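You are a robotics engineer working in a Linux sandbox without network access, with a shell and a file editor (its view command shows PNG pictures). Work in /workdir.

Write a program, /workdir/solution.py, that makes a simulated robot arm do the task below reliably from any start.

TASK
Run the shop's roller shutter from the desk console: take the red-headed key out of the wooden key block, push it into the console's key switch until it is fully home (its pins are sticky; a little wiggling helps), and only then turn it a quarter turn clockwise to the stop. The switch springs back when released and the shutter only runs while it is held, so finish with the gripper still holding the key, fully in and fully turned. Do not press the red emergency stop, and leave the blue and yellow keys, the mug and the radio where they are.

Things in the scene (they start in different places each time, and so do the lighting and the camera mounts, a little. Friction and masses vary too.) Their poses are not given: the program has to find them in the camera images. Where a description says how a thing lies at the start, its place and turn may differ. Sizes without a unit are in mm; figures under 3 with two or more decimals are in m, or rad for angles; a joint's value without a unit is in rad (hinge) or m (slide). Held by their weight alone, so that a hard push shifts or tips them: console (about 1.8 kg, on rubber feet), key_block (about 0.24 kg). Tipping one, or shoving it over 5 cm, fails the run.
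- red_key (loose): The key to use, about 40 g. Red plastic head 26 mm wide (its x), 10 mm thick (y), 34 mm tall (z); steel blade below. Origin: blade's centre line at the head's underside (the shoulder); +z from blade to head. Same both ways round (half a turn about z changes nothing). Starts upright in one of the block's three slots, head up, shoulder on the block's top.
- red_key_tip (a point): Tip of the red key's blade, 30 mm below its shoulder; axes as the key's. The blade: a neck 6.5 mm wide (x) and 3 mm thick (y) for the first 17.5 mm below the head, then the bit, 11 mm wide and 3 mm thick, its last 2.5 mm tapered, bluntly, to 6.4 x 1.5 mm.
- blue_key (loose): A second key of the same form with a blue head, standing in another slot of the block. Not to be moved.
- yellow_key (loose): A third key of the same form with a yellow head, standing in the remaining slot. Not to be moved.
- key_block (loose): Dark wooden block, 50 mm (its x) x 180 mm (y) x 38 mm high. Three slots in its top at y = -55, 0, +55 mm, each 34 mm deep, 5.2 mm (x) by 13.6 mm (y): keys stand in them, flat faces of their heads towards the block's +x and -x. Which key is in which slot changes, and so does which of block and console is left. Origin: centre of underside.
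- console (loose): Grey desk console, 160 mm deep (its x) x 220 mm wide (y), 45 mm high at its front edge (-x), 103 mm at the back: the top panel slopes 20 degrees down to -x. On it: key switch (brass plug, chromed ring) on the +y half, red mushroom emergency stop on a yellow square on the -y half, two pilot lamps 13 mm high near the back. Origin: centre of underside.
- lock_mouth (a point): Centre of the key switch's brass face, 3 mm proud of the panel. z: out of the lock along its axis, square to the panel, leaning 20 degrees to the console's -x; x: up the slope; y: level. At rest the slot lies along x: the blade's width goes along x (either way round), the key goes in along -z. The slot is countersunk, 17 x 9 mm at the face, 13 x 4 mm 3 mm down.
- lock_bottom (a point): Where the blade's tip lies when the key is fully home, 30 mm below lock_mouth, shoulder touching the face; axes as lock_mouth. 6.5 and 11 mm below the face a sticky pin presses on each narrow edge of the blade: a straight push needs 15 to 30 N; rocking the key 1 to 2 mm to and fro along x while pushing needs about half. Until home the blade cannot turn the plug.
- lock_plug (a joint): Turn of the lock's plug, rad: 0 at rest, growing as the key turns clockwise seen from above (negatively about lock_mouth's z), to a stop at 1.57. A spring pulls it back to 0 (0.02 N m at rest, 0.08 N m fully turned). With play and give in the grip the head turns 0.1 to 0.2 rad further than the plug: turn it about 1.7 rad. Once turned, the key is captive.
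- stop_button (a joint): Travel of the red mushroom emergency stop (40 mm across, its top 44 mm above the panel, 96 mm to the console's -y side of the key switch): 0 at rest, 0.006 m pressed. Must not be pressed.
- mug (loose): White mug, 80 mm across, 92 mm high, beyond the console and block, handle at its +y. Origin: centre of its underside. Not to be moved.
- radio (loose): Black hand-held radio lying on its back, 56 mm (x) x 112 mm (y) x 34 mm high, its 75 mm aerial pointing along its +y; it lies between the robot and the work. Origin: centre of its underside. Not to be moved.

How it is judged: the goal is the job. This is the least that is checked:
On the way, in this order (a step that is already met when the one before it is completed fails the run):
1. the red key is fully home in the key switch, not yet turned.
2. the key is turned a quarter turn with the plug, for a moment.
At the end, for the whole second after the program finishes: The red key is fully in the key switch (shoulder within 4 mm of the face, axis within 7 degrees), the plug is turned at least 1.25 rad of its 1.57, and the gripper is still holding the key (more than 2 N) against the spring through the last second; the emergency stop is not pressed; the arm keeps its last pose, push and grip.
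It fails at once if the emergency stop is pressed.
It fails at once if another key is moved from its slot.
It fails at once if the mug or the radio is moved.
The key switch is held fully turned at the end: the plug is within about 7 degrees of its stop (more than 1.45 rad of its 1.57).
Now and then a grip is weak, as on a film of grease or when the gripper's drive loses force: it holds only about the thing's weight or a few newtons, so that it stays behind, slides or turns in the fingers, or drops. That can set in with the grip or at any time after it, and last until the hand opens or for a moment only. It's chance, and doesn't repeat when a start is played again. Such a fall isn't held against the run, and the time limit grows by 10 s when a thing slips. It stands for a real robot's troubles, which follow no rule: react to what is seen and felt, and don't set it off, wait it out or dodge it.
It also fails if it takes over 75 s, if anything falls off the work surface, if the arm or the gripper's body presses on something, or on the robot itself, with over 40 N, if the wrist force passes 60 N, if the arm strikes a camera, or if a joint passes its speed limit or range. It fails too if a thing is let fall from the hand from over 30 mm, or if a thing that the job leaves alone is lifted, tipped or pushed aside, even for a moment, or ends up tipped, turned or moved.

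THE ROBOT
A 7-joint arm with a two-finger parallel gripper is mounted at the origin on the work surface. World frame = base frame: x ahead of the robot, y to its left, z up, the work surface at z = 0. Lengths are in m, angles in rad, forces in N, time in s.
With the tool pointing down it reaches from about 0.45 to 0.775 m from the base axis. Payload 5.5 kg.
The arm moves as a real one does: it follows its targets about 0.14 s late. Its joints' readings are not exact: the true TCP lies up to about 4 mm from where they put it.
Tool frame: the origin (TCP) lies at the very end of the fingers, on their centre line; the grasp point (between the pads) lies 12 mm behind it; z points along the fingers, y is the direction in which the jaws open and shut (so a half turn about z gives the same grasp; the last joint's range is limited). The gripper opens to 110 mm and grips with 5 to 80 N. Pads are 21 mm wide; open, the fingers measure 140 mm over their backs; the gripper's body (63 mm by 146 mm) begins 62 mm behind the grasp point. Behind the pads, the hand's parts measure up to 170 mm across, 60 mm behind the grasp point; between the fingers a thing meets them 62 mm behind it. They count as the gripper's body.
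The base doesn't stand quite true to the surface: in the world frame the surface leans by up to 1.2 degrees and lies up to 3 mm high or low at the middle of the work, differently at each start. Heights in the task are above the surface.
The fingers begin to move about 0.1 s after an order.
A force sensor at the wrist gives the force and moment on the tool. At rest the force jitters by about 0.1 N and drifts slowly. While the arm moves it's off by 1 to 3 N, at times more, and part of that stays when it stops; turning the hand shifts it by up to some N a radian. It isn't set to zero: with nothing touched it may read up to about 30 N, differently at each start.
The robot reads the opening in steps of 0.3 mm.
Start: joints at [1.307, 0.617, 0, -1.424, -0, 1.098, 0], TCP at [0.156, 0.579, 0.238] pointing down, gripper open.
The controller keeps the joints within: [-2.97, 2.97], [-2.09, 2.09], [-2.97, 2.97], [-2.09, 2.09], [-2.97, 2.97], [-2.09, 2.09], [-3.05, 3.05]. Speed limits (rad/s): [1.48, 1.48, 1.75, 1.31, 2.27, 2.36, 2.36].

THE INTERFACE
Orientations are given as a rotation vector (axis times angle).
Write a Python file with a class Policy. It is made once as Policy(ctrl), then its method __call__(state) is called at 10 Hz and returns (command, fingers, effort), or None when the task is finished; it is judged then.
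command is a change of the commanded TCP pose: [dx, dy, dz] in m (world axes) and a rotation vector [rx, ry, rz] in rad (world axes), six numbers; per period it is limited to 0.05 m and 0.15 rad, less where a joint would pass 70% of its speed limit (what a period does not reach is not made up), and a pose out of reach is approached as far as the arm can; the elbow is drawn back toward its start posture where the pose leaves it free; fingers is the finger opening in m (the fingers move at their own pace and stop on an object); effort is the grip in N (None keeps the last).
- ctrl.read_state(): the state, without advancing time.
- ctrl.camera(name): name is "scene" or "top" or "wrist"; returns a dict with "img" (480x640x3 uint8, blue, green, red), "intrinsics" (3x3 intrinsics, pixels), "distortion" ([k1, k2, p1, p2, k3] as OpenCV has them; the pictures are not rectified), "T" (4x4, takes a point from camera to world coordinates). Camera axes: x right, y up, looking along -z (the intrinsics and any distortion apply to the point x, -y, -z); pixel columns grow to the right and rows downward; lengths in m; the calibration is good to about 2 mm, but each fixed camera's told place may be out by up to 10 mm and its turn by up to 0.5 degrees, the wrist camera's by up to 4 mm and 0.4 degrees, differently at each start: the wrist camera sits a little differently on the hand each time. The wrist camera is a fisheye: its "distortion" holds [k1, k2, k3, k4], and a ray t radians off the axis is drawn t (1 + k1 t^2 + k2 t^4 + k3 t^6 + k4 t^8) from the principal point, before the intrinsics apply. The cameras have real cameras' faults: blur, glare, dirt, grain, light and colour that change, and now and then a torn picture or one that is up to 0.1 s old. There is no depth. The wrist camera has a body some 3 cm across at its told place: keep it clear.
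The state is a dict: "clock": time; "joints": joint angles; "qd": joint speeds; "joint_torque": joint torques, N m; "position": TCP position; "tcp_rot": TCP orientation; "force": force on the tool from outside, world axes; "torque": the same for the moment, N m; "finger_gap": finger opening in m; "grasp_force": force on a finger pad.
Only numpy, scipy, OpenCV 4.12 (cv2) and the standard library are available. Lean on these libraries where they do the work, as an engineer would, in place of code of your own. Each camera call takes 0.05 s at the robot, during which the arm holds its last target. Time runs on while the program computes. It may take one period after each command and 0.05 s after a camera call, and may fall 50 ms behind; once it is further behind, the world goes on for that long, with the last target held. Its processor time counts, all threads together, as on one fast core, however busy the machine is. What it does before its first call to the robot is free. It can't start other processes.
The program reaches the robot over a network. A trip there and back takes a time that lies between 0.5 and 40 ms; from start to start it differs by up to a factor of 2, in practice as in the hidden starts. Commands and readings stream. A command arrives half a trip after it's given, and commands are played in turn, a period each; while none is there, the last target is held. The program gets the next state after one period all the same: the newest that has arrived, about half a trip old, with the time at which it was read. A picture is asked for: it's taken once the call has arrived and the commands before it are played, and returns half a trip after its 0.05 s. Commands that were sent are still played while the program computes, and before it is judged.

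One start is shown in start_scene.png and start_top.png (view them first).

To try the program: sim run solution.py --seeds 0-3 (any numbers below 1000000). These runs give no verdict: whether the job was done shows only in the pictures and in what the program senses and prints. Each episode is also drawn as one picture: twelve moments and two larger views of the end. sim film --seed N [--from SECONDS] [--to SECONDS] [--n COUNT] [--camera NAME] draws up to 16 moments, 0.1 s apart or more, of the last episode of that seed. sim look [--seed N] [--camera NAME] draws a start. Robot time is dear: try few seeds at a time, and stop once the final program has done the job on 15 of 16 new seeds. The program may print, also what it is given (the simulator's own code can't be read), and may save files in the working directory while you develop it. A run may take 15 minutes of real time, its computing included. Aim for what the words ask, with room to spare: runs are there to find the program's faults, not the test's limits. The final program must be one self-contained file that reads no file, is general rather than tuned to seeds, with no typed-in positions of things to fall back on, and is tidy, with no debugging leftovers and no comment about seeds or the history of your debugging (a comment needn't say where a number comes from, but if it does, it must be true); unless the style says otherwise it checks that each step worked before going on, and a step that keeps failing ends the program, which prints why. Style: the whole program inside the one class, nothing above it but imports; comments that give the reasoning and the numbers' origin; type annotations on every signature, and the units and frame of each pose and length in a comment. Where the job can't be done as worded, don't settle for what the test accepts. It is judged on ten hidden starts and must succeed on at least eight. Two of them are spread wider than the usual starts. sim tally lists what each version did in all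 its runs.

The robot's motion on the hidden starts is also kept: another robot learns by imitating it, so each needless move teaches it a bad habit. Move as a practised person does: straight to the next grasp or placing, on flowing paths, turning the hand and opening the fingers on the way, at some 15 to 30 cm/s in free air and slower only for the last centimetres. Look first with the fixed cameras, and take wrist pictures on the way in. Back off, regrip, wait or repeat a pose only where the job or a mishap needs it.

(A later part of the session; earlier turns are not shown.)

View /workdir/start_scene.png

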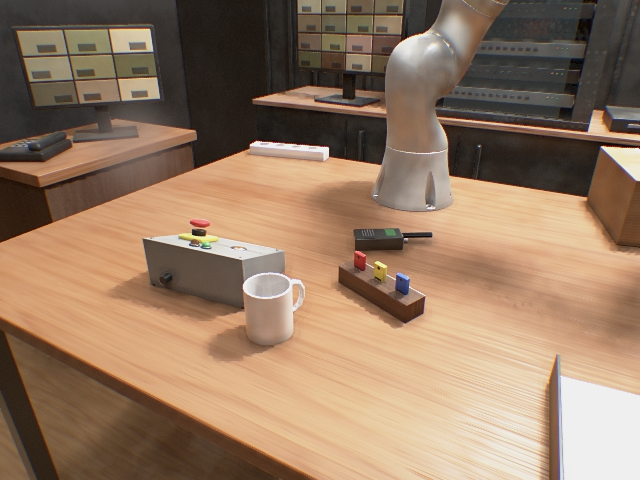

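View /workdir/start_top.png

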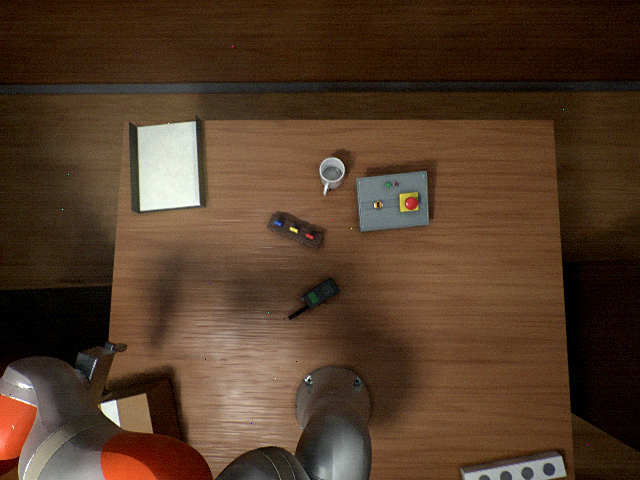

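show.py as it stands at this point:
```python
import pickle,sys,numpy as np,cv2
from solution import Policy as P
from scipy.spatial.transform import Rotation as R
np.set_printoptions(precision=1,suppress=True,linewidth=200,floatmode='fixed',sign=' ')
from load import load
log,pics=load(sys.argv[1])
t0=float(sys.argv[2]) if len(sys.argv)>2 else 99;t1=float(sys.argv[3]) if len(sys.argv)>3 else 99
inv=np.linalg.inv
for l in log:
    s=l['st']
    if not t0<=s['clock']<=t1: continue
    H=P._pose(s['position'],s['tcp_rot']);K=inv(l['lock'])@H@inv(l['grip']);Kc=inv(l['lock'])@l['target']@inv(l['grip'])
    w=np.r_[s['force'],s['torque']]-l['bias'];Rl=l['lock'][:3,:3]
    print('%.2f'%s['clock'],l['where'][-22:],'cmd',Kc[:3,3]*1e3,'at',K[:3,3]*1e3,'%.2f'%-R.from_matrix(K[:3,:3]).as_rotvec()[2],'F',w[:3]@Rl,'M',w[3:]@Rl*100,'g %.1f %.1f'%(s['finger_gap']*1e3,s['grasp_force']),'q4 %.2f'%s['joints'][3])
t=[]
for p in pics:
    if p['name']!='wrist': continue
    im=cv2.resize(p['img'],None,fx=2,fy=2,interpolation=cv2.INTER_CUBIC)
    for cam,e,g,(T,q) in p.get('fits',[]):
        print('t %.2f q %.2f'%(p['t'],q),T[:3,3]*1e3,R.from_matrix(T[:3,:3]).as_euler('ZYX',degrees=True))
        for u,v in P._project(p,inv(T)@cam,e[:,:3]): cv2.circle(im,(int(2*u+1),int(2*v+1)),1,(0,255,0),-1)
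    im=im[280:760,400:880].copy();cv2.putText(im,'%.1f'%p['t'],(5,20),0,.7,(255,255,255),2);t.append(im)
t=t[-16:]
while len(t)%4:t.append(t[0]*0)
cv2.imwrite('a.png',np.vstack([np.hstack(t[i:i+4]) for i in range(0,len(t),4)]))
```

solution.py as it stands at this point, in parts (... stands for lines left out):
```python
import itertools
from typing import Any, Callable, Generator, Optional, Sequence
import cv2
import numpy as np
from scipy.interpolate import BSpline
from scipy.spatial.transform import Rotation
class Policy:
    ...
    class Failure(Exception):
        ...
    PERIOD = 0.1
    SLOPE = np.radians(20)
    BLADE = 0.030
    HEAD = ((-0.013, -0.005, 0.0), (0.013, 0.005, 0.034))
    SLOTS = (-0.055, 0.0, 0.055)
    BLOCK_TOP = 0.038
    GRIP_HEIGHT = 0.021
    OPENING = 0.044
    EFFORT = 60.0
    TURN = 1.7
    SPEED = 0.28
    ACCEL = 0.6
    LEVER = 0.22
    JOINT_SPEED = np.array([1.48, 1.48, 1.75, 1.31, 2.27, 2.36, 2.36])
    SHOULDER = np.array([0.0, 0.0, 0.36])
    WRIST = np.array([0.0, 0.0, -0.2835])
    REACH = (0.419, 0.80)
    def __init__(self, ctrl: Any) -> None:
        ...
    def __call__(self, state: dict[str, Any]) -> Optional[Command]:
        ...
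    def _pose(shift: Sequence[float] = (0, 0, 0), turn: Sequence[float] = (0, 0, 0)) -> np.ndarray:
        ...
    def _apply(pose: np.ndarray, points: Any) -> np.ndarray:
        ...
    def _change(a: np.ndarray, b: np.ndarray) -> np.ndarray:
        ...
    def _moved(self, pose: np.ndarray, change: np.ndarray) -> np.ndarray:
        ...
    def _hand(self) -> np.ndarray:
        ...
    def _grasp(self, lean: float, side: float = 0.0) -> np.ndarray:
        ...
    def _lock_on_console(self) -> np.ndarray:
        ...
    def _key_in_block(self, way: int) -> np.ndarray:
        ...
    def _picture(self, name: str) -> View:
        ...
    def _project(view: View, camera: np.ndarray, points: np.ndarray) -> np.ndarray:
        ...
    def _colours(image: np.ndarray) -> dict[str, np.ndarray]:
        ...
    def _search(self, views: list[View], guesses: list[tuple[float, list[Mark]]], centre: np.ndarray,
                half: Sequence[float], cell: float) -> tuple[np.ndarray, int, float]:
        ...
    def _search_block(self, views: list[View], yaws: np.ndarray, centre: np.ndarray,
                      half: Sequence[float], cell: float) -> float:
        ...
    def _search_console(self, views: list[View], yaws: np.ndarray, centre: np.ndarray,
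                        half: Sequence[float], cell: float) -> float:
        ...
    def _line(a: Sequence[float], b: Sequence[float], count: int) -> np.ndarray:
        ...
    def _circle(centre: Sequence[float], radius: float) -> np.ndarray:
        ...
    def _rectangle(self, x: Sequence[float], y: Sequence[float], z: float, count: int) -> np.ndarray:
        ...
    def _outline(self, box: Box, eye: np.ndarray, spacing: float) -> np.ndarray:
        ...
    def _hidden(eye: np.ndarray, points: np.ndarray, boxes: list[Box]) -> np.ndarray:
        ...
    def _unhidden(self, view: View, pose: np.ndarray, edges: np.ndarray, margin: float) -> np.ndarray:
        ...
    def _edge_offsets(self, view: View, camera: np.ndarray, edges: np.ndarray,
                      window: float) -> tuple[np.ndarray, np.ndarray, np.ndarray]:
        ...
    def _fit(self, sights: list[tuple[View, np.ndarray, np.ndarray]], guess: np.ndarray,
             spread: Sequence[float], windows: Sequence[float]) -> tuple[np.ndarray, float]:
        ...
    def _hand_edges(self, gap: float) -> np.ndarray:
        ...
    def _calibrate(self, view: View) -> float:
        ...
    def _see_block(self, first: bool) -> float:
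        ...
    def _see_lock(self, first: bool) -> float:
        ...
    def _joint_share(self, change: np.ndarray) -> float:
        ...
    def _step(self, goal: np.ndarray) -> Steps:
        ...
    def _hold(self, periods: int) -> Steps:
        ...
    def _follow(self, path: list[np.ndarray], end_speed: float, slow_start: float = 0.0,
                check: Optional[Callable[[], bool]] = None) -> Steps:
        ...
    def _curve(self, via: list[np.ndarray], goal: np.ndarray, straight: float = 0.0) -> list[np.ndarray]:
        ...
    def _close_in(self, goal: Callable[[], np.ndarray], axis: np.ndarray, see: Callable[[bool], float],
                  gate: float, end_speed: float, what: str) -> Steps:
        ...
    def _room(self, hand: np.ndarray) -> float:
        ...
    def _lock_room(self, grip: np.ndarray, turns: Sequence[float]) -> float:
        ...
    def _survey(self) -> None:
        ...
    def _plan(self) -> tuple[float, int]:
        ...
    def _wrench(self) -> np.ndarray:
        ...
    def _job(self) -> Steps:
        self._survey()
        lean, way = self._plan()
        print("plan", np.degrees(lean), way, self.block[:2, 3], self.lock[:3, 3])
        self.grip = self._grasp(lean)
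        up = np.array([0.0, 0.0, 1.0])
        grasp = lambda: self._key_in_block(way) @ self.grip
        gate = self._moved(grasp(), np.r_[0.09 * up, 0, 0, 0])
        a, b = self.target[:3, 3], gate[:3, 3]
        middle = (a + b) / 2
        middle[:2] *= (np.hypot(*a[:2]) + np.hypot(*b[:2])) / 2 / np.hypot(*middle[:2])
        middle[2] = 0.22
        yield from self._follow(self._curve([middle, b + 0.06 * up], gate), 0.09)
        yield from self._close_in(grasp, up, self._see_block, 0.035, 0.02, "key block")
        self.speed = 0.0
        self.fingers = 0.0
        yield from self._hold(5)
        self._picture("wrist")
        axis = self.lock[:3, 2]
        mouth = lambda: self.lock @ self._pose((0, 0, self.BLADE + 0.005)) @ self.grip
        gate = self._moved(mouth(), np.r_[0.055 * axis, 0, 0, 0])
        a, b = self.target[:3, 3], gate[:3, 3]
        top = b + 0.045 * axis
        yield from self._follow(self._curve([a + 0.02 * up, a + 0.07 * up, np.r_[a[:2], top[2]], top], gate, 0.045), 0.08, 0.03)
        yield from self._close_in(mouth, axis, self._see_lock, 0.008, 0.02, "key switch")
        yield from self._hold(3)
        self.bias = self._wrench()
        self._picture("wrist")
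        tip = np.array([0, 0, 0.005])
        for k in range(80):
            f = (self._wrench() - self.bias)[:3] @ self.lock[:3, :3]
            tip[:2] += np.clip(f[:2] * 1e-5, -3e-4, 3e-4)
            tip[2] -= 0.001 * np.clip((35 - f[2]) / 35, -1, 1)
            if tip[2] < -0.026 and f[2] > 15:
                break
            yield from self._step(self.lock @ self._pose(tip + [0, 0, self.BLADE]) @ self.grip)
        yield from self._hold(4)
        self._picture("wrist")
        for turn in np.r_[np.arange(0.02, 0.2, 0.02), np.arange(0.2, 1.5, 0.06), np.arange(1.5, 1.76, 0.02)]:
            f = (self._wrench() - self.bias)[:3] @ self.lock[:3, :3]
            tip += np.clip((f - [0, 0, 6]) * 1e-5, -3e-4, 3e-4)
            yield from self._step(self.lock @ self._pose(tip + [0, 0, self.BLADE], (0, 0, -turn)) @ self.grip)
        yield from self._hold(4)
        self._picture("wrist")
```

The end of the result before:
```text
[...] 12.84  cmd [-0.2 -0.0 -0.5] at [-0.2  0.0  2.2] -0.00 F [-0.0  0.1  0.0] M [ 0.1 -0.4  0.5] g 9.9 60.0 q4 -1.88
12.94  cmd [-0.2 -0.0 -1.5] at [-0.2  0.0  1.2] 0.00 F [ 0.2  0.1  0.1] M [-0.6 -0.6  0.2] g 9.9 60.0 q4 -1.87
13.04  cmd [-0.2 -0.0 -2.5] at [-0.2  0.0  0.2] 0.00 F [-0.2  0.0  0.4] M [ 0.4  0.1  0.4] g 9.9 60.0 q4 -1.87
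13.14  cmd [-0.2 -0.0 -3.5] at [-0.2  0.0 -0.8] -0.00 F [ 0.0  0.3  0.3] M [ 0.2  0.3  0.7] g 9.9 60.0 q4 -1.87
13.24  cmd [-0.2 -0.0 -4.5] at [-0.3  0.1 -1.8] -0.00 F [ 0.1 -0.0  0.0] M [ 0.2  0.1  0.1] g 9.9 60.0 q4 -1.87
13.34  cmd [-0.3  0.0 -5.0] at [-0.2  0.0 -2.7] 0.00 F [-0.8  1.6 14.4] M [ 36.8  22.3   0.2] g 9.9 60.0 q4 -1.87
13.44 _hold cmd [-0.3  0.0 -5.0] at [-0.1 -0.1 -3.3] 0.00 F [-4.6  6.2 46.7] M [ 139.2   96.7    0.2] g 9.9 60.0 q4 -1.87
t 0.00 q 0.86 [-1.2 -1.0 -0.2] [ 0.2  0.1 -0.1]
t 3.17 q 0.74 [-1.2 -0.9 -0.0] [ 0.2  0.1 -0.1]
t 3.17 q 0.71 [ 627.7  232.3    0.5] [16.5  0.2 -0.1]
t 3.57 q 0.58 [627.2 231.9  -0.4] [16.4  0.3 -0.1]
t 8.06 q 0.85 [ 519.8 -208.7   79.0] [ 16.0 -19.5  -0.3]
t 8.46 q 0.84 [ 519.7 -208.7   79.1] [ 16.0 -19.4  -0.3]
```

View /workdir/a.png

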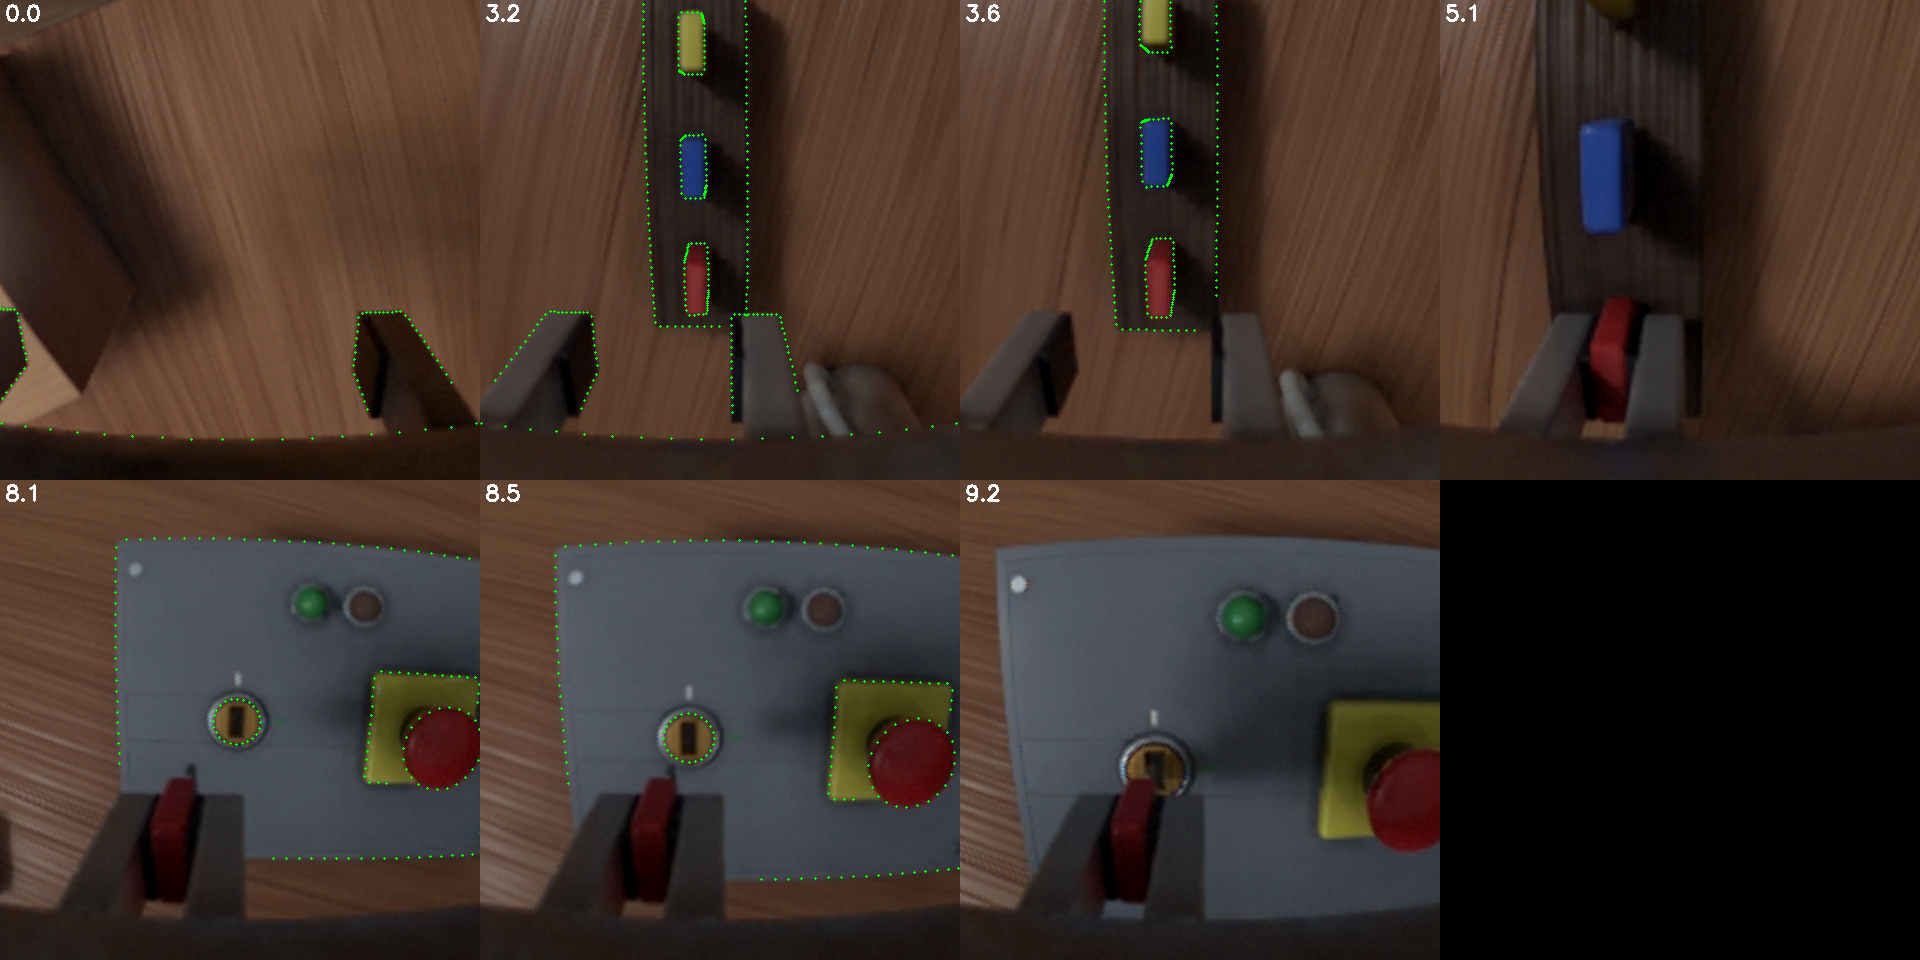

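```bash
cd /workdir; python3 - <<'E'
s=open('solution.py').read()
s=s.replace("EFFORT = 60.0","EFFORT = 15.0")
s=s.replace("""            tip[2] -= 0.001 * np.clip((35 - f[2]) / 35, -1, 1)
            if tip[2] < -0.026 and f[2] > 15:
""","""            tip[2] -= (0.001 if tip[2] > -0.027 else 0.0002) * np.clip((45 - f[2]) / 35, -1, 1)
            if tip[2] < -0.035 or (tip[2] < -0.026 and f[2] > 38):
""")
open('solution.py','w').write(s)
E
./go 0,2; python3 show.py 40562 10 25 | cut -c1-150
```

```text
seed 0: ran (24.85 s, 0.07 s of it while the program computed)
  peaks (forces smoothed over 0.04 s; joint_speed as a share of its limit): {'wrist_N': 32.5, 'joint_speed': 0.62}
  printed:
    id 40562
    plan 0.0 1 [ 0.564 -0.192] [0.60138847 0.15941969 0.07510898]
seed 2: ran (23.92 s, 0.05 s of it while the program computed)
  peaks (forces smoothed over 0.04 s; joint_speed as a share of its limit): {'wrist_N': 4.95, 'joint_speed': 0.63}
  printed:
    id 39663
    plan 0.0 1 [ 0.624 -0.132] [0.56289385 0.22784606 0.07510898]
2 run
10.09  cmd [-0.0  0.0 34.0] at [-0.0 -0.1 35.0] -0.00 F [ 0.0  0.0  0.0] M [ 0.0  0.0  0.0] g 9.9 15.0 q4 -1.76
10.28  cmd [-0.0 -0.0 33.0] at [-0.0 -0.0 34.9] -0.00 F [-0.0 -0.1  0.1] M [-0.6  0.2  1.0] g 9.9 15.0 q4 -1.76
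10.38  cmd [ 0.0 -0.0 32.0] at [ 0.0 -0.1 34.4] 0.00 F [ 0.0 -0.0 -0.1] M [-0.6 -0.4  0.5] g 9.9 15.0 q4 -1.76
10.47  cmd [  0.0   0.0  31.0] at [ 0.0 -0.1 33.5] 0.00 F [ 0.2  0.2 -0.1] M [-0.4 -0.1  0.3] g 9.9 15.0 q4 -1.76
10.57  cmd [  0.0   0.0  30.0] at [-0.0 -0.1 32.5] -0.00 F [-0.0 -0.0  0.0] M [-0.6 -0.4 -0.8] g 9.9 15.0 q4 -1.76
10.68  cmd [  0.0   0.0  29.0] at [-0.0 -0.1 31.5] -0.00 F [ 0.3  0.0  0.1] M [-0.2  0.2  0.4] g 9.9 15.0 q4 -1.76
10.78  cmd [ 0.0 -0.0 28.0] at [-0.0 -0.0 30.5] -0.00 F [-0.1 -0.1  0.0] M [ 0.2 -0.6  0.7] g 9.9 15.0 q4 -1.75
10.88  cmd [ 0.0 -0.0 27.0] at [-0.1 -0.0 29.5] -0.00 F [-0.1 -0.0 -0.0] M [-0.2  0.6  0.3] g 9.9 15.0 q4 -1.75
10.97  cmd [ 0.0 -0.0 26.0] at [-0.0 -0.0 28.5] -0.00 F [ 0.1 -0.0 -0.2] M [ 0.0  0.0  0.6] g 9.9 15.0 q4 -1.75
11.07  cmd [ 0.0 -0.0 25.0] at [-0.0  0.0 27.5] -0.00 F [-0.2  0.1 -0.5] M [ 0.1 -0.0  0.2] g 9.9 15.0 q4 -1.75
11.18  cmd [-0.0  0.0 24.0] at [-0.0 -0.1 26.5] -0.00 F [-0.5  0.0 -0.3] M [-0.6 -0.1  0.7] g 9.9 15.0 q4 -1.75
11.28  cmd [-0.0  0.0 23.0] at [ 0.0 -0.0 25.5] -0.00 F [-0.4 -0.0 -0.1] M [-0.4 -0.0 -0.5] g 9.9 15.0 q4 -1.75
11.38  cmd [-0.0 -0.0 22.0] at [ 0.0 -0.0 24.5] -0.00 F [-0.1 -0.2 -0.3] M [-0.1  0.2  0.6] g 9.9 15.0 q4 -1.75
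11.47  cmd [-0.0 -0.0 21.0] at [-0.0 -0.0 23.5] -0.00 F [-0.2  0.1 -0.8] M [-0.1  0.2  0.3] g 9.9 15.0 q4 -1.75
11.57  cmd [-0.0  0.0 20.0] at [-0.0 -0.0 22.5] -0.00 F [-0.4  0.2  1.1] M [ 1.9  8.7  0.3] g 9.9 15.0 q4 -1.75
11.68  cmd [-0.0  0.0 19.0] at [-0.1  0.0 21.5] -0.00 F [-2.4  0.5  2.9] M [ 15.4  58.4   1.3] g 9.9 15.0 q4 -1.75
11.78  cmd [-0.1  0.0 18.0] at [-0.3 -0.0 20.5] -0.00 F [-2.5  0.3  0.6] M [  9.6  61.5   0.3] g 9.9 15.0 q4 -1.75
11.88  cmd [-0.1  0.0 17.0] at [-0.3 -0.1 19.5] -0.00 F [-2.3  0.1 -0.6] M [  6.5  49.6   0.5] g 9.9 15.0 q4 -1.75
11.97  cmd [-0.1  0.0 16.0] at [-0.3 -0.1 18.5] -0.00 F [-2.4  0.1  0.1] M [  3.0  61.4   0.6] g 9.9 15.0 q4 -1.75
12.07  cmd [-0.1  0.0 15.0] at [-0.3 -0.1 17.5] -0.00 F [-2.3  0.5  0.5] M [  3.8  53.3   0.5] g 9.9 15.0 q4 -1.75
12.18  cmd [-0.1  0.0 14.0] at [-0.2  0.0 16.5] -0.00 F [-0.7  0.3  1.1] M [  5.6  13.3   0.6] g 9.9 15.0 q4 -1.74
12.28  cmd [-0.1  0.0 13.0] at [-0.1  0.0 15.5] -0.00 F [-0.5  0.5  0.7] M [ 3.2  4.8 -0.1] g 9.9 15.0 q4 -1.74
12.38  cmd [-0.1  0.0 12.0] at [-0.1  0.0 14.5] -0.00 F [-0.3  0.3  1.3] M [-0.1 -0.5  0.2] g 9.9 15.0 q4 -1.74
12.47  cmd [-0.1  0.0 11.0] at [-0.1  0.0 13.5] -0.00 F [-0.2  0.3  1.3] M [-0.3 -2.2  0.8] g 9.9 15.0 q4 -1.74
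12.57  cmd [-0.1  0.0 10.0] at [-0.1  0.0 12.5] -0.00 F [ 0.1  0.5  1.0] M [-0.3 -4.5  0.8] g 9.9 15.0 q4 -1.74
12.68  cmd [-0.1  0.0  9.0] at [-0.1  0.0 11.5] -0.00 F [ 0.1  0.0  0.8] M [ 0.3 -5.5  0.7] g 9.9 15.0 q4 -1.74
12.78  cmd [-0.1  0.0  8.0] at [-0.1 -0.0 10.5] -0.00 F [ 0.2  0.3  0.6] M [-0.4 -7.7  1.4] g 9.9 15.0 q4 -1.74
12.88  cmd [-0.1  0.0  7.0] at [-0.1  0.0  9.5] -0.00 F [ 0.8  0.1  0.3] M [ -1.4 -21.1   0.5] g 9.9 15.0 q4 -1.74
12.97  cmd [-0.1  0.0  6.0] at [-0.0 -0.0  8.5] -0.00 F [ 1.9 -1.3  0.8] M [-30.6 -36.6   0.9] g 9.9 15.0 q4 -1.74
13.07  cmd [-0.1  0.0  5.0] at [-0.0 -0.1  7.5] 0.00 F [ 2.0 -1.5  0.3] M [-42.1 -39.7   0.8] g 9.9 15.0 q4 -1.74
13.18  cmd [-0.1 -0.0  4.0] at [ 0.0 -0.1  6.5] 0.00 F [ 1.8 -1.7  0.7] M [-44.9 -39.3   0.8] g 9.9 15.0 q4 -1.74
13.28  cmd [-0.1 -0.0  3.0] at [-0.0 -0.2  5.5] 0.00 F [ 1.1 -1.7  0.1] M [-44.1 -32.8   0.5] g 9.9 15.0 q4 -1.74
13.38  cmd [-0.1 -0.0  2.8] at [-0.0 -0.2  4.5] 0.00 F [ 0.4 -1.3 -0.1] M [-37.7 -12.1   0.2] g 9.9 15.0 q4 -1.73
13.47  cmd [-0.1 -0.0  2.6] at [-0.1 -0.3  3.5] 0.00 F [-0.4 -1.3  0.3] M [-34.5   0.2  -0.1] g 9.9 15.0 q4 -1.73
13.57  cmd [-0.1 -0.1  2.4] at [-0.1 -0.2  2.9] 0.00 F [-0.1 -1.7 -0.0] M [-42.0  -0.1   1.3] g 9.9 15.0 q4 -1.73
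13.68  cmd [-0.1 -0.1  2.2] at [-0.1 -0.2  2.7] 0.00 F [-0.0 -1.6  0.2] M [-40.6  -0.2   0.1] g 9.9 15.0 q4 -1.73
13.78  cmd [-0.1 -0.1  2.0] at [-0.1 -0.3  2.5] 0.00 F [-0.0 -1.6  0.2] M [-39.5   0.2   1.2] g 9.9 15.0 q4 -1.73
13.88  cmd [-0.1 -0.1  1.8] at [-0.1 -0.3  2.3] 0.00 F [-0.2 -1.4  0.2] M [-37.3  -0.2   0.8] g 9.9 15.0 q4 -1.73
13.97  cmd [-0.1 -0.1  1.6] at [-0.1 -0.3  2.0] 0.00 F [-0.2 -1.4  0.5] M [-35.8  -0.1   0.0] g 9.9 15.0 q4 -1.73
14.07  cmd [-0.1 -0.1  1.4] at [-0.2 -0.3  1.8] 0.00 F [-0.0 -1.2  0.2] M [-33.5   0.1   0.7] g 9.9 15.0 q4 -1.73
14.18  cmd [-0.1 -0.1  1.2] at [-0.1 -0.3  1.6] 0.00 F [-0.2 -1.1  0.2] M [-32.4   0.5   0.5] g 9.9 15.0 q4 -1.73
14.28  cmd [-0.1 -0.2  1.0] at [-0.1 -0.3  1.5] 0.00 F [-0.0 -1.2  0.1] M [-30.2  -0.2   0.9] g 9.9 15.0 q4 -1.73
14.38  cmd [-0.1 -0.2  0.8] at [-0.1 -0.3  1.3] -0.00 F [-0.0 -1.2  0.2] M [-29.0  -0.7   0.5] g 9.9 15.0 q4 -1.73
14.47  cmd [-0.1 -0.2  0.6] at [-0.1 -0.3  1.1] -0.00 F [-0.0 -1.1  0.1] M [-27.6  -0.3   0.4] g 9.9 15.0 q4 -1.73
14.57  cmd [-0.1 -0.2  0.4] at [-0.1 -0.3  0.9] 0.00 F [-0.0 -1.1  0.2] M [-26.7  -0.7   1.2] g 9.9 15.0 q4 -1.73
14.68  cmd [-0.1 -0.2  0.2] at [-0.1 -0.3  0.7] 0.00 F [-0.1 -1.0 -0.1] M [-24.6  -0.4   0.8] g 9.9 15.0 q4 -1.73
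14.78  cmd [-0.1 -0.2 -0.0] at [-0.1 -0.4  0.5] 0.00 F [ 0.1 -0.9 -0.0] M [-23.2  -0.6   0.7] g 9.9 15.0 q4 -1.73
14.88  cmd [-0.1 -0.2 -0.2] at [-0.1 -0.3  0.3] 0.00 F [-0.0 -0.9 -0.1] M [-21.9  -0.4   0.4] g 9.9 15.0 q4 -1.73
14.97  cmd [-0.1 -0.2 -0.4] at [-0.1 -0.3  0.1] 0.00 F [-0.1 -0.7 -0.0] M [-22.2  -1.0   0.8] g 9.9 15.0 q4 -1.73
15.07  cmd [-0.1 -0.2 -0.6] at [-0.1 -0.3 -0.1] -0.00 F [-0.1 -0.7  0.1] M [-20.8  -0.2   0.6] g 9.9 15.0 q4 -1.73
15.18  cmd [-0.1 -0.2 -0.8] at [-0.1 -0.4 -0.3] 0.00 F [-0.1 -0.7  0.1] M [-19.9  -0.3   0.6] g 9.9 15.0 q4 -1.73
15.28  cmd [-0.1 -0.3 -1.0] at [-0.1 -0.4 -0.5] -0.00 F [ 0.0 -0.7 -0.1] M [-18.5  -0.7   0.6] g 9.9 15.0 q4 -1.73
15.38  cmd [-0.1 -0.3 -1.2] at [-0.1 -0.3 -0.7] -0.00 F [ 0.1 -0.7 -0.1] M [-18.1  -0.1   0.7] g 9.9 15.0 q4 -1.73
15.47  cmd [-0.1 -0.3 -1.4] at [-0.1 -0.4 -0.9] -0.00 F [-0.1 -0.7 -0.1] M [-16.4   0.2   1.0] g 9.9 15.0 q4 -1.73
15.57  cmd [-0.1 -0.3 -1.6] at [-0.1 -0.4 -1.1] -0.00 F [ 0.0 -0.8  0.1] M [-16.0  -0.5   1.3] g 9.9 15.0 q4 -1.73
15.68  cmd [-0.1 -0.3 -1.8] at [-0.1 -0.4 -1.4] 0.00 F [ 0.3 -0.5 -0.2] M [-14.4  -0.7   0.3] g 9.9 15.0 q4 -1.73
15.78  cmd [-0.1 -0.3 -2.0] at [-0.1 -0.4 -1.5] -0.00 F [ 0.0 -0.4 -0.3] M [-13.3  -0.8   1.1] g 9.9 15.0 q4 -1.73
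15.88  cmd [-0.1 -0.3 -2.2] at [-0.1 -0.4 -1.7] -0.00 F [-0.3 -0.9  4.0] M [-22.8  10.2   0.2] g 9.9 15.0 q4 -1.73
15.97  cmd [-0.1 -0.3 -2.4] at [-0.1 -0.3 -1.8] -0.00 F [-1.2 -1.4  9.2] M [-36.8  26.7   1.6] g 9.9 15.0 q4 -1.73
16.07  cmd [-0.1 -0.3 -2.6] at [-0.0 -0.3 -1.9] -0.00 F [-1.8 -2.2 14.6] M [-49.5  42.6   0.8] g 9.9 15.0 q4 -1.73
16.18  cmd [-0.1 -0.4 -2.7] at [-0.0 -0.3 -2.0] -0.00 F [-2.5 -2.8 19.8] M [-64.0  55.9   0.9] g 9.9 15.0 q4 -1.73
16.27  cmd [-0.2 -0.4 -2.8] at [-0.0 -0.3 -2.2] -0.00 F [-3.0 -3.4 24.6] M [-76.5  68.5   0.8] g 9.9 15.0 q4 -1.73
16.38  cmd [-0.2 -0.4 -2.9] at [ 0.0 -0.3 -2.3] 0.00 F [-3.5 -4.0 28.1] M [-87.1  76.0   0.9] g 9.9 15.0 q4 -1.73
16.48  cmd [-0.2 -0.5 -3.0] at [ 0.0 -0.3 -2.3] 0.00 F [-2.9 -3.5 27.9] M [-82.3  62.0   1.6] g 9.9 15.0 q4 -1.73
16.57  cmd [-0.3 -0.5 -3.1] at [ 0.1 -0.3 -2.4] 0.00 F [-3.2 -3.7 31.2] M [-86.0  69.2   1.3] g 9.9 15.0 q4 -1.73
16.68  cmd [-0.3 -0.5 -3.2] at [ 0.1 -0.3 -2.5] 0.00 F [-2.5 -3.4 30.3] M [-80.2  53.8   1.5] g 9.9 15.0 q4 -1.73
16.77  cmd [-0.3 -0.6 -3.3] at [ 0.0 -0.3 -2.6] 0.00 F [-2.0 -3.2 29.0] M [-77.8  42.9   0.9] g 9.9 15.0 q4 -1.73
16.88  cmd [-0.3 -0.6 -3.4] at [ 0.1 -0.4 -2.7] 0.00 F [-2.0 -3.1 30.7] M [-72.8  41.9   2.0] g 9.9 15.0 q4 -1.73
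16.98  cmd [-0.3 -0.6 -3.5] at [ 0.1 -0.3 -2.7] 0.00 F [-1.6 -3.0 28.9] M [-66.5  31.1   1.8] g 9.9 15.0 q4 -1.73
17.07  cmd [-0.4 -0.7 -3.5] at [ 0.1 -0.4 -2.8] 0.00 F [-1.7 -2.8 31.5] M [-68.5  36.2   1.8] g 9.9 15.0 q4 -1.73
17.18  cmd [-0.4 -0.7 -3.6] at [ 0.1 -0.4 -2.9] 0.00 F [-1.1 -2.4 29.2] M [-59.6  23.9   1.6] g 9.9 15.0 q4 -1.73
17.27  cmd [-0.4 -0.7 -3.7] at [ 0.1 -0.3 -3.0] -0.00 F [-1.3 -2.5 31.5] M [-61.0  27.9   1.2] g 9.9 15.0 q4 -1.73
17.38  cmd [-0.4 -0.7 -3.8] at [ 0.1 -0.4 -3.0] 0.00 F [-0.9 -2.3 29.5] M [-55.0  19.8   1.2] g 9.9 15.0 q4 -1.73
17.48  cmd [-0.4 -0.8 -3.9] at [ 0.1 -0.3 -3.1] 0.00 F [-1.4 -2.4 33.1] M [-60.0  28.2   1.5] g 9.9 15.0 q4 -1.73
17.57  cmd [-0.4 -0.8 -3.9] at [ 0.1 -0.4 -3.2] 0.00 F [-1.1 -2.3 31.3] M [-51.0  19.1   1.4] g 9.9 15.0 q4 -1.73
17.68  cmd [-0.4 -0.8 -4.0] at [ 0.1 -0.3 -3.2] 0.00 F [-1.1 -2.2 30.4] M [-54.0  20.2   1.7] g 9.9 15.0 q4 -1.73
17.77  cmd [-0.4 -0.8 -4.1] at [ 0.1 -0.4 -3.3] 0.00 F [-0.9 -2.0 32.4] M [-49.1  18.8   1.7] g 9.9 15.0 q4 -1.73
17.88  cmd [-0.4 -0.8 -4.2] at [ 0.1 -0.4 -3.4] 0.00 F [-0.6 -1.6 30.4] M [-40.2  10.7   1.5] g 9.9 15.0 q4 -1.73
17.98  cmd [-0.4 -0.8 -4.3] at [ 0.1 -0.4 -3.5] 0.00 F [-0.6 -1.4 29.7] M [-41.3  11.7   1.5] g 9.9 15.0 q4 -1.73
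18.07  cmd [-0.5 -0.9 -4.3] at [ 0.1 -0.4 -3.5] -0.00 F [-0.6 -1.5 32.2] M [-39.6  13.2   1.5] g 9.9 15.0 q4 -1.73
18.18 _hold cmd [-0.5 -0.9 -4.3] at [ 0.1 -0.4 -3.6] 0.00 F [-0.2 -1.2 29.0] M [-32.1   4.6   1.2] g 9.9 15.0 q4 -1.73
18.27 _hold cmd [-0.5 -0.9 -4.3] at [ 0.1 -0.4 -3.7] 0.00 F [-0.7 -1.6 32.4] M [-38.5  12.5   1.9] g 9.9 15.0 q4 -1.73
18.38 _hold cmd [-0.5 -0.9 -4.3] at [ 0.1 -0.5 -3.7] 0.00 F [-0.4 -1.3 30.5] M [-33.3   5.7   1.5] g 9.9 15.0 q4 -1.73
18.48 _hold cmd [-0.5 -0.9 -4.3] at [ 0.1 -0.5 -3.8] 0.00 F [-0.3 -1.4 30.6] M [-34.1   7.5   1.2] g 9.9 15.0 q4 -1.73
18.57  cmd [-0.5 -0.9 -4.1] at [ 0.1 -0.5 -3.8] 0.00 F [-0.3 -1.4 30.8] M [-33.8   6.8   1.4] g 9.9 15.0 q4 -1.73
18.76  cmd [-0.5 -0.9 -3.8] at [ 0.0 -0.4 -3.7] 0.00 F [-0.5 -1.1 30.4] M [-27.4  10.3   1.8] g 9.9 15.0 q4 -1.73
18.86  cmd [-0.5 -0.9 -3.6] at [ 0.1 -0.4 -3.6] 0.01 F [-0.3  0.6 25.6] M [-3.9  3.9  4.0] g 9.9 15.0 q4 -1.73
18.96  cmd [-0.5 -0.9 -3.5] at [ 0.0 -0.4 -3.5] 0.03 F [  0.8   1.1  19.6] M [ 15.2 -16.5   3.5] g 9.9 15.0 q4 -1.73
19.06  cmd [-0.4 -0.9 -3.4] at [-0.0 -0.5 -3.4] 0.05 F [  0.9   0.5  15.0] M [ 14.3 -20.4   2.1] g 9.9 15.0 q4 -1.73
19.16  cmd [-0.4 -0.9 -3.4] at [-0.1 -0.6 -3.3] 0.07 F [  0.5   0.5  12.0] M [ 14.7 -17.9   1.1] g 9.9 15.0 q4 -1.73
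19.26  cmd [-0.4 -0.9 -3.3] at [-0.2 -0.6 -3.3] 0.09 F [-0.1  0.5  9.6] M [  9.4 -12.8   1.8] g 9.9 15.0 q4 -1.73
19.36  cmd [-0.4 -0.9 -3.3] at [-0.2 -0.7 -3.2] 0.11 F [-0.2 -0.1  7.5] M [ 4.5 -8.7  1.2] g 9.9 15.0 q4 -1.73
19.46  cmd [-0.4 -0.9 -3.3] at [-0.2 -0.7 -3.2] 0.13 F [ 0.1  0.6  7.2] M [ 10.6 -10.6   2.9] g 9.9 15.0 q4 -1.73
19.56  cmd [-0.4 -0.8 -3.3] at [-0.3 -0.7 -3.2] 0.15 F [ 0.7  0.6  6.4] M [ 14.1 -14.2   2.1] g 9.9 15.0 q4 -1.73
19.66  cmd [-0.4 -0.8 -3.3] at [-0.3 -0.7 -3.2] 0.17 F [ 0.2  1.2  6.4] M [ 16.0 -14.3   2.4] g 9.9 15.0 q4 -1.73
19.76  cmd [-0.4 -0.8 -3.3] at [-0.3 -0.7 -3.2] 0.19 F [ 0.3  0.7  6.2] M [ 19.3 -13.0   3.2] g 9.9 15.0 q4 -1.73
19.86  cmd [-0.4 -0.8 -3.3] at [-0.2 -0.6 -3.1] 0.23 F [ 0.0  0.5  5.7] M [ 23.6 -14.1   2.5] g 9.9 15.0 q4 -1.73
19.96  cmd [-0.4 -0.8 -3.3] at [-0.3 -0.6 -3.2] 0.29 F [ 0.7  0.8  6.7] M [ 26.1 -16.9   1.3] g 9.9 15.0 q4 -1.73
20.06  cmd [-0.4 -0.8 -3.3] at [-0.3 -0.6 -3.2] 0.35 F [ 0.3  1.2  5.5] M [ 30.2 -18.0   1.3] g 9.9 15.0 q4 -1.73
20.16  cmd [-0.4 -0.8 -3.3] at [-0.3 -0.5 -3.1] 0.41 F [ 0.8  0.6  6.4] M [ 32.4 -19.3   0.9] g 9.9 15.0 q4 -1.73
20.26  cmd [-0.4 -0.8 -3.3] at [-0.2 -0.5 -3.1] 0.47 F [ 0.8  1.3  6.5] M [ 34.9 -21.1   1.7] g 9.9 15.0 q4 -1.73
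20.36  cmd [-0.4 -0.8 -3.3] at [-0.2 -0.5 -3.2] 0.53 F [-0.1  1.1  6.1] M [ 37.6 -22.3   1.0] g 9.9 15.0 q4 -1.73
20.46  cmd [-0.4 -0.8 -3.3] at [-0.2 -0.5 -3.2] 0.59 F [ 0.2  1.8  6.2] M [ 41.8 -23.9   0.6] g 9.9 15.0 q4 -1.73
20.56  cmd [-0.4 -0.7 -3.3] at [-0.1 -0.5 -3.1] 0.65 F [ 0.5  1.9  5.9] M [ 41.9 -26.8   0.7] g 9.9 15.0 q4 -1.73
20.66  cmd [-0.4 -0.7 -3.3] at [-0.2 -0.4 -3.1] 0.71 F [ 0.7  1.5  5.4] M [ 43.0 -29.1   1.1] g 9.9 15.0 q4 -1.73
20.76  cmd [-0.4 -0.7 -3.3] at [-0.2 -0.4 -3.1] 0.77 F [-0.3  1.5  5.6] M [ 41.7 -28.2   0.9] g 9.9 15.0 q4 -1.73
20.86  cmd [-0.4 -0.7 -3.3] at [-0.2 -0.4 -3.1] 0.83 F [ 0.7  1.4  6.7] M [ 40.2 -28.1   0.2] g 9.9 15.0 q4 -1.73
20.96  cmd [-0.4 -0.7 -3.3] at [-0.1 -0.4 -3.1] 0.89 F [ 0.8  1.4  6.6] M [ 40.7 -31.4   1.2] g 9.9 15.0 q4 -1.73
21.06  cmd [-0.4 -0.7 -3.3] at [-0.1 -0.4 -3.1] 0.95 F [ 0.6  1.2  6.5] M [ 39.9 -33.7   1.3] g 9.9 15.0 q4 -1.73
21.16  cmd [-0.4 -0.6 -3.3] at [-0.1 -0.3 -3.1] 1.01 F [ 1.1  1.8  6.6] M [ 41.7 -35.8   2.2] g 9.9 15.0 q4 -1.73
21.26  cmd [-0.4 -0.6 -3.3] at [-0.1 -0.3 -3.1] 1.07 F [ 1.6  1.8  6.4] M [ 41.0 -38.9   2.0] g 9.9 15.0 q4 -1.73
21.36  cmd [-0.3 -0.6 -3.3] at [-0.1 -0.3 -3.1] 1.13 F [ 0.8  1.8  7.0] M [ 40.1 -41.8   2.6] g 9.9 15.0 q4 -1.73
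21.46  cmd [-0.3 -0.6 -3.3] at [-0.0 -0.3 -3.1] 1.19 F [ 0.4  1.7  6.2] M [ 40.9 -42.0   2.6] g 9.9 15.0 q4 -1.73
21.56  cmd [-0.3 -0.6 -3.3] at [-0.1 -0.3 -3.1] 1.25 F [ 0.1  1.8  5.8] M [ 37.4 -45.1   2.4] g 9.9 15.0 q4 -1.73
21.66  cmd [-0.3 -0.6 -3.3] at [-0.0 -0.2 -3.1] 1.31 F [ 0.4  2.1  5.7] M [ 37.9 -47.1   3.7] g 9.9 15.0 q4 -1.73
21.76  cmd [-0.3 -0.5 -3.3] at [ 0.0 -0.3 -3.1] 1.37 F [ 1.1  2.2  6.4] M [ 34.9 -50.6   3.4] g 9.9 15.0 q4 -1.73
21.86  cmd [-0.3 -0.5 -3.2] at [ 0.0 -0.2 -3.1] 1.43 F [ 1.7  1.3  6.5] M [ 29.0 -53.0   4.0] g 9.9 15.0 q4 -1.73
21.96  cmd [-0.3 -0.5 -3.2] at [ 0.0 -0.2 -3.1] 1.48 F [ 1.1  1.8  6.1] M [ 24.7 -55.2   4.2] g 9.9 15.0 q4 -1.73
22.06  cmd [-0.3 -0.5 -3.2] at [ 0.1 -0.3 -3.1] 1.51 F [ 1.6  0.6  5.8] M [ 11.8 -67.7   5.4] g 9.9 15.0 q4 -1.73
22.16  cmd [-0.3 -0.5 -3.3] at [ 0.1 -0.3 -3.1] 1.53 F [ 1.1  0.6  5.2] M [  8.1 -69.1   4.9] g 9.9 15.0 q4 -1.73
22.26  cmd [-0.3 -0.5 -3.3] at [ 0.1 -0.3 -3.1] 1.55 F [ 1.4  0.3  5.8] M [  5.9 -67.2   6.3] g 9.9 15.0 q4 -1.73
22.36  cmd [-0.2 -0.5 -3.3] at [ 0.1 -0.2 -3.1] 1.57 F [ 1.2  0.7  5.7] M [  3.8 -66.3   5.4] g 9.9 15.0 q4 -1.73
22.46  cmd [-0.2 -0.5 -3.3] at [ 0.2 -0.3 -3.1] 1.59 F [ 1.2  0.6  5.9] M [  3.3 -65.5   6.4] g 9.9 15.0 q4 -1.73
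22.56  cmd [-0.2 -0.5 -3.3] at [ 0.2 -0.3 -3.1] 1.61 F [ 1.4  0.1  5.9] M [ -0.3 -65.3   6.6] g 9.9 15.0 q4 -1.73
22.66  cmd [-0.2 -0.5 -3.3] at [ 0.2 -0.3 -3.1] 1.63 F [ 1.2  0.0  6.1] M [ -2.7 -64.2   6.9] g 9.9 15.0 q4 -1.73
22.76  cmd [-0.2 -0.5 -3.3] at [ 0.2 -0.3 -3.1] 1.65 F [ 1.2  0.1  6.3] M [ -2.6 -63.8   6.8] g 9.9 15.0 q4 -1.73
22.86  cmd [-0.2 -0.5 -3.3] at [ 0.2 -0.2 -3.1] 1.67 F [ 1.5  0.5  5.6] M [ -3.4 -62.7   6.8] g 9.9 15.0 q4 -1.73
22.96  cmd [-0.2 -0.5 -3.3] at [ 0.2 -0.3 -3.1] 1.69 F [ 0.6  0.1  5.8] M [ -4.4 -63.2   7.3] g 9.9 15.0 q4 -1.73
23.06 _hold cmd [-0.2 -0.5 -3.3] at [ 0.2 -0.3 -3.1] 1.71 F [ 1.0 -0.4  6.5] M [ -6.4 -61.5   7.6] g 9.9 15.0 q4 -1.73
23.16 _hold cmd [-0.2 -0.5 -3.3] at [ 0.2 -0.2 -3.1] 1.73 F [ 0.9 -0.0  6.1] M [-11.6 -63.3   9.1] g 9.9 15.0 q4 -1.73
23.26 _hold cmd [-0.2 -0.5 -3.3] at [ 0.2 -0.2 -3.1] 1.74 F [ 0.7  0.3  6.0] M [ -0.2 -52.8  11.9] g 9.9 15.0 q4 -1.73
23.36 _hold cmd [-0.2 -0.5 -3.3] at [ 0.2 -0.2 -3.1] 1.74 F [ 0.8  0.4  6.0] M [ -0.2 -53.9  10.9] g 9.9 15.0 q4 -1.73
23.46  cmd [-0.2 -0.5 -3.3] at [ 0.2 -0.2 -3.1] 1.74 F [ 0.8  0.3  5.9] M [ -1.6 -54.3  11.2] g 9.9 15.0 q4 -1.73
t 0.00 q 0.58 [ 2.5 -1.7  0.5] [ 0.3  0.1 -0.1]
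t 4.09 q 0.67 [ 2.4 -1.6  0.7] [ 0.3  0.1 -0.0]
t 4.09 q 0.83 [ 560.6 -192.1    0.9] [ 5.0  0.0 -0.1]
t 4.47 q 0.78 [ 560.8 -191.7    1.7] [ 5.0 -0.0 -0.1]
t 8.94 q 0.75 [ 593.7  159.8   82.7] [-16.4 -20.0   0.1]
t 9.32 q 0.83 [ 593.8  159.6   83.0] [-16.4 -19.8   0.3]
```

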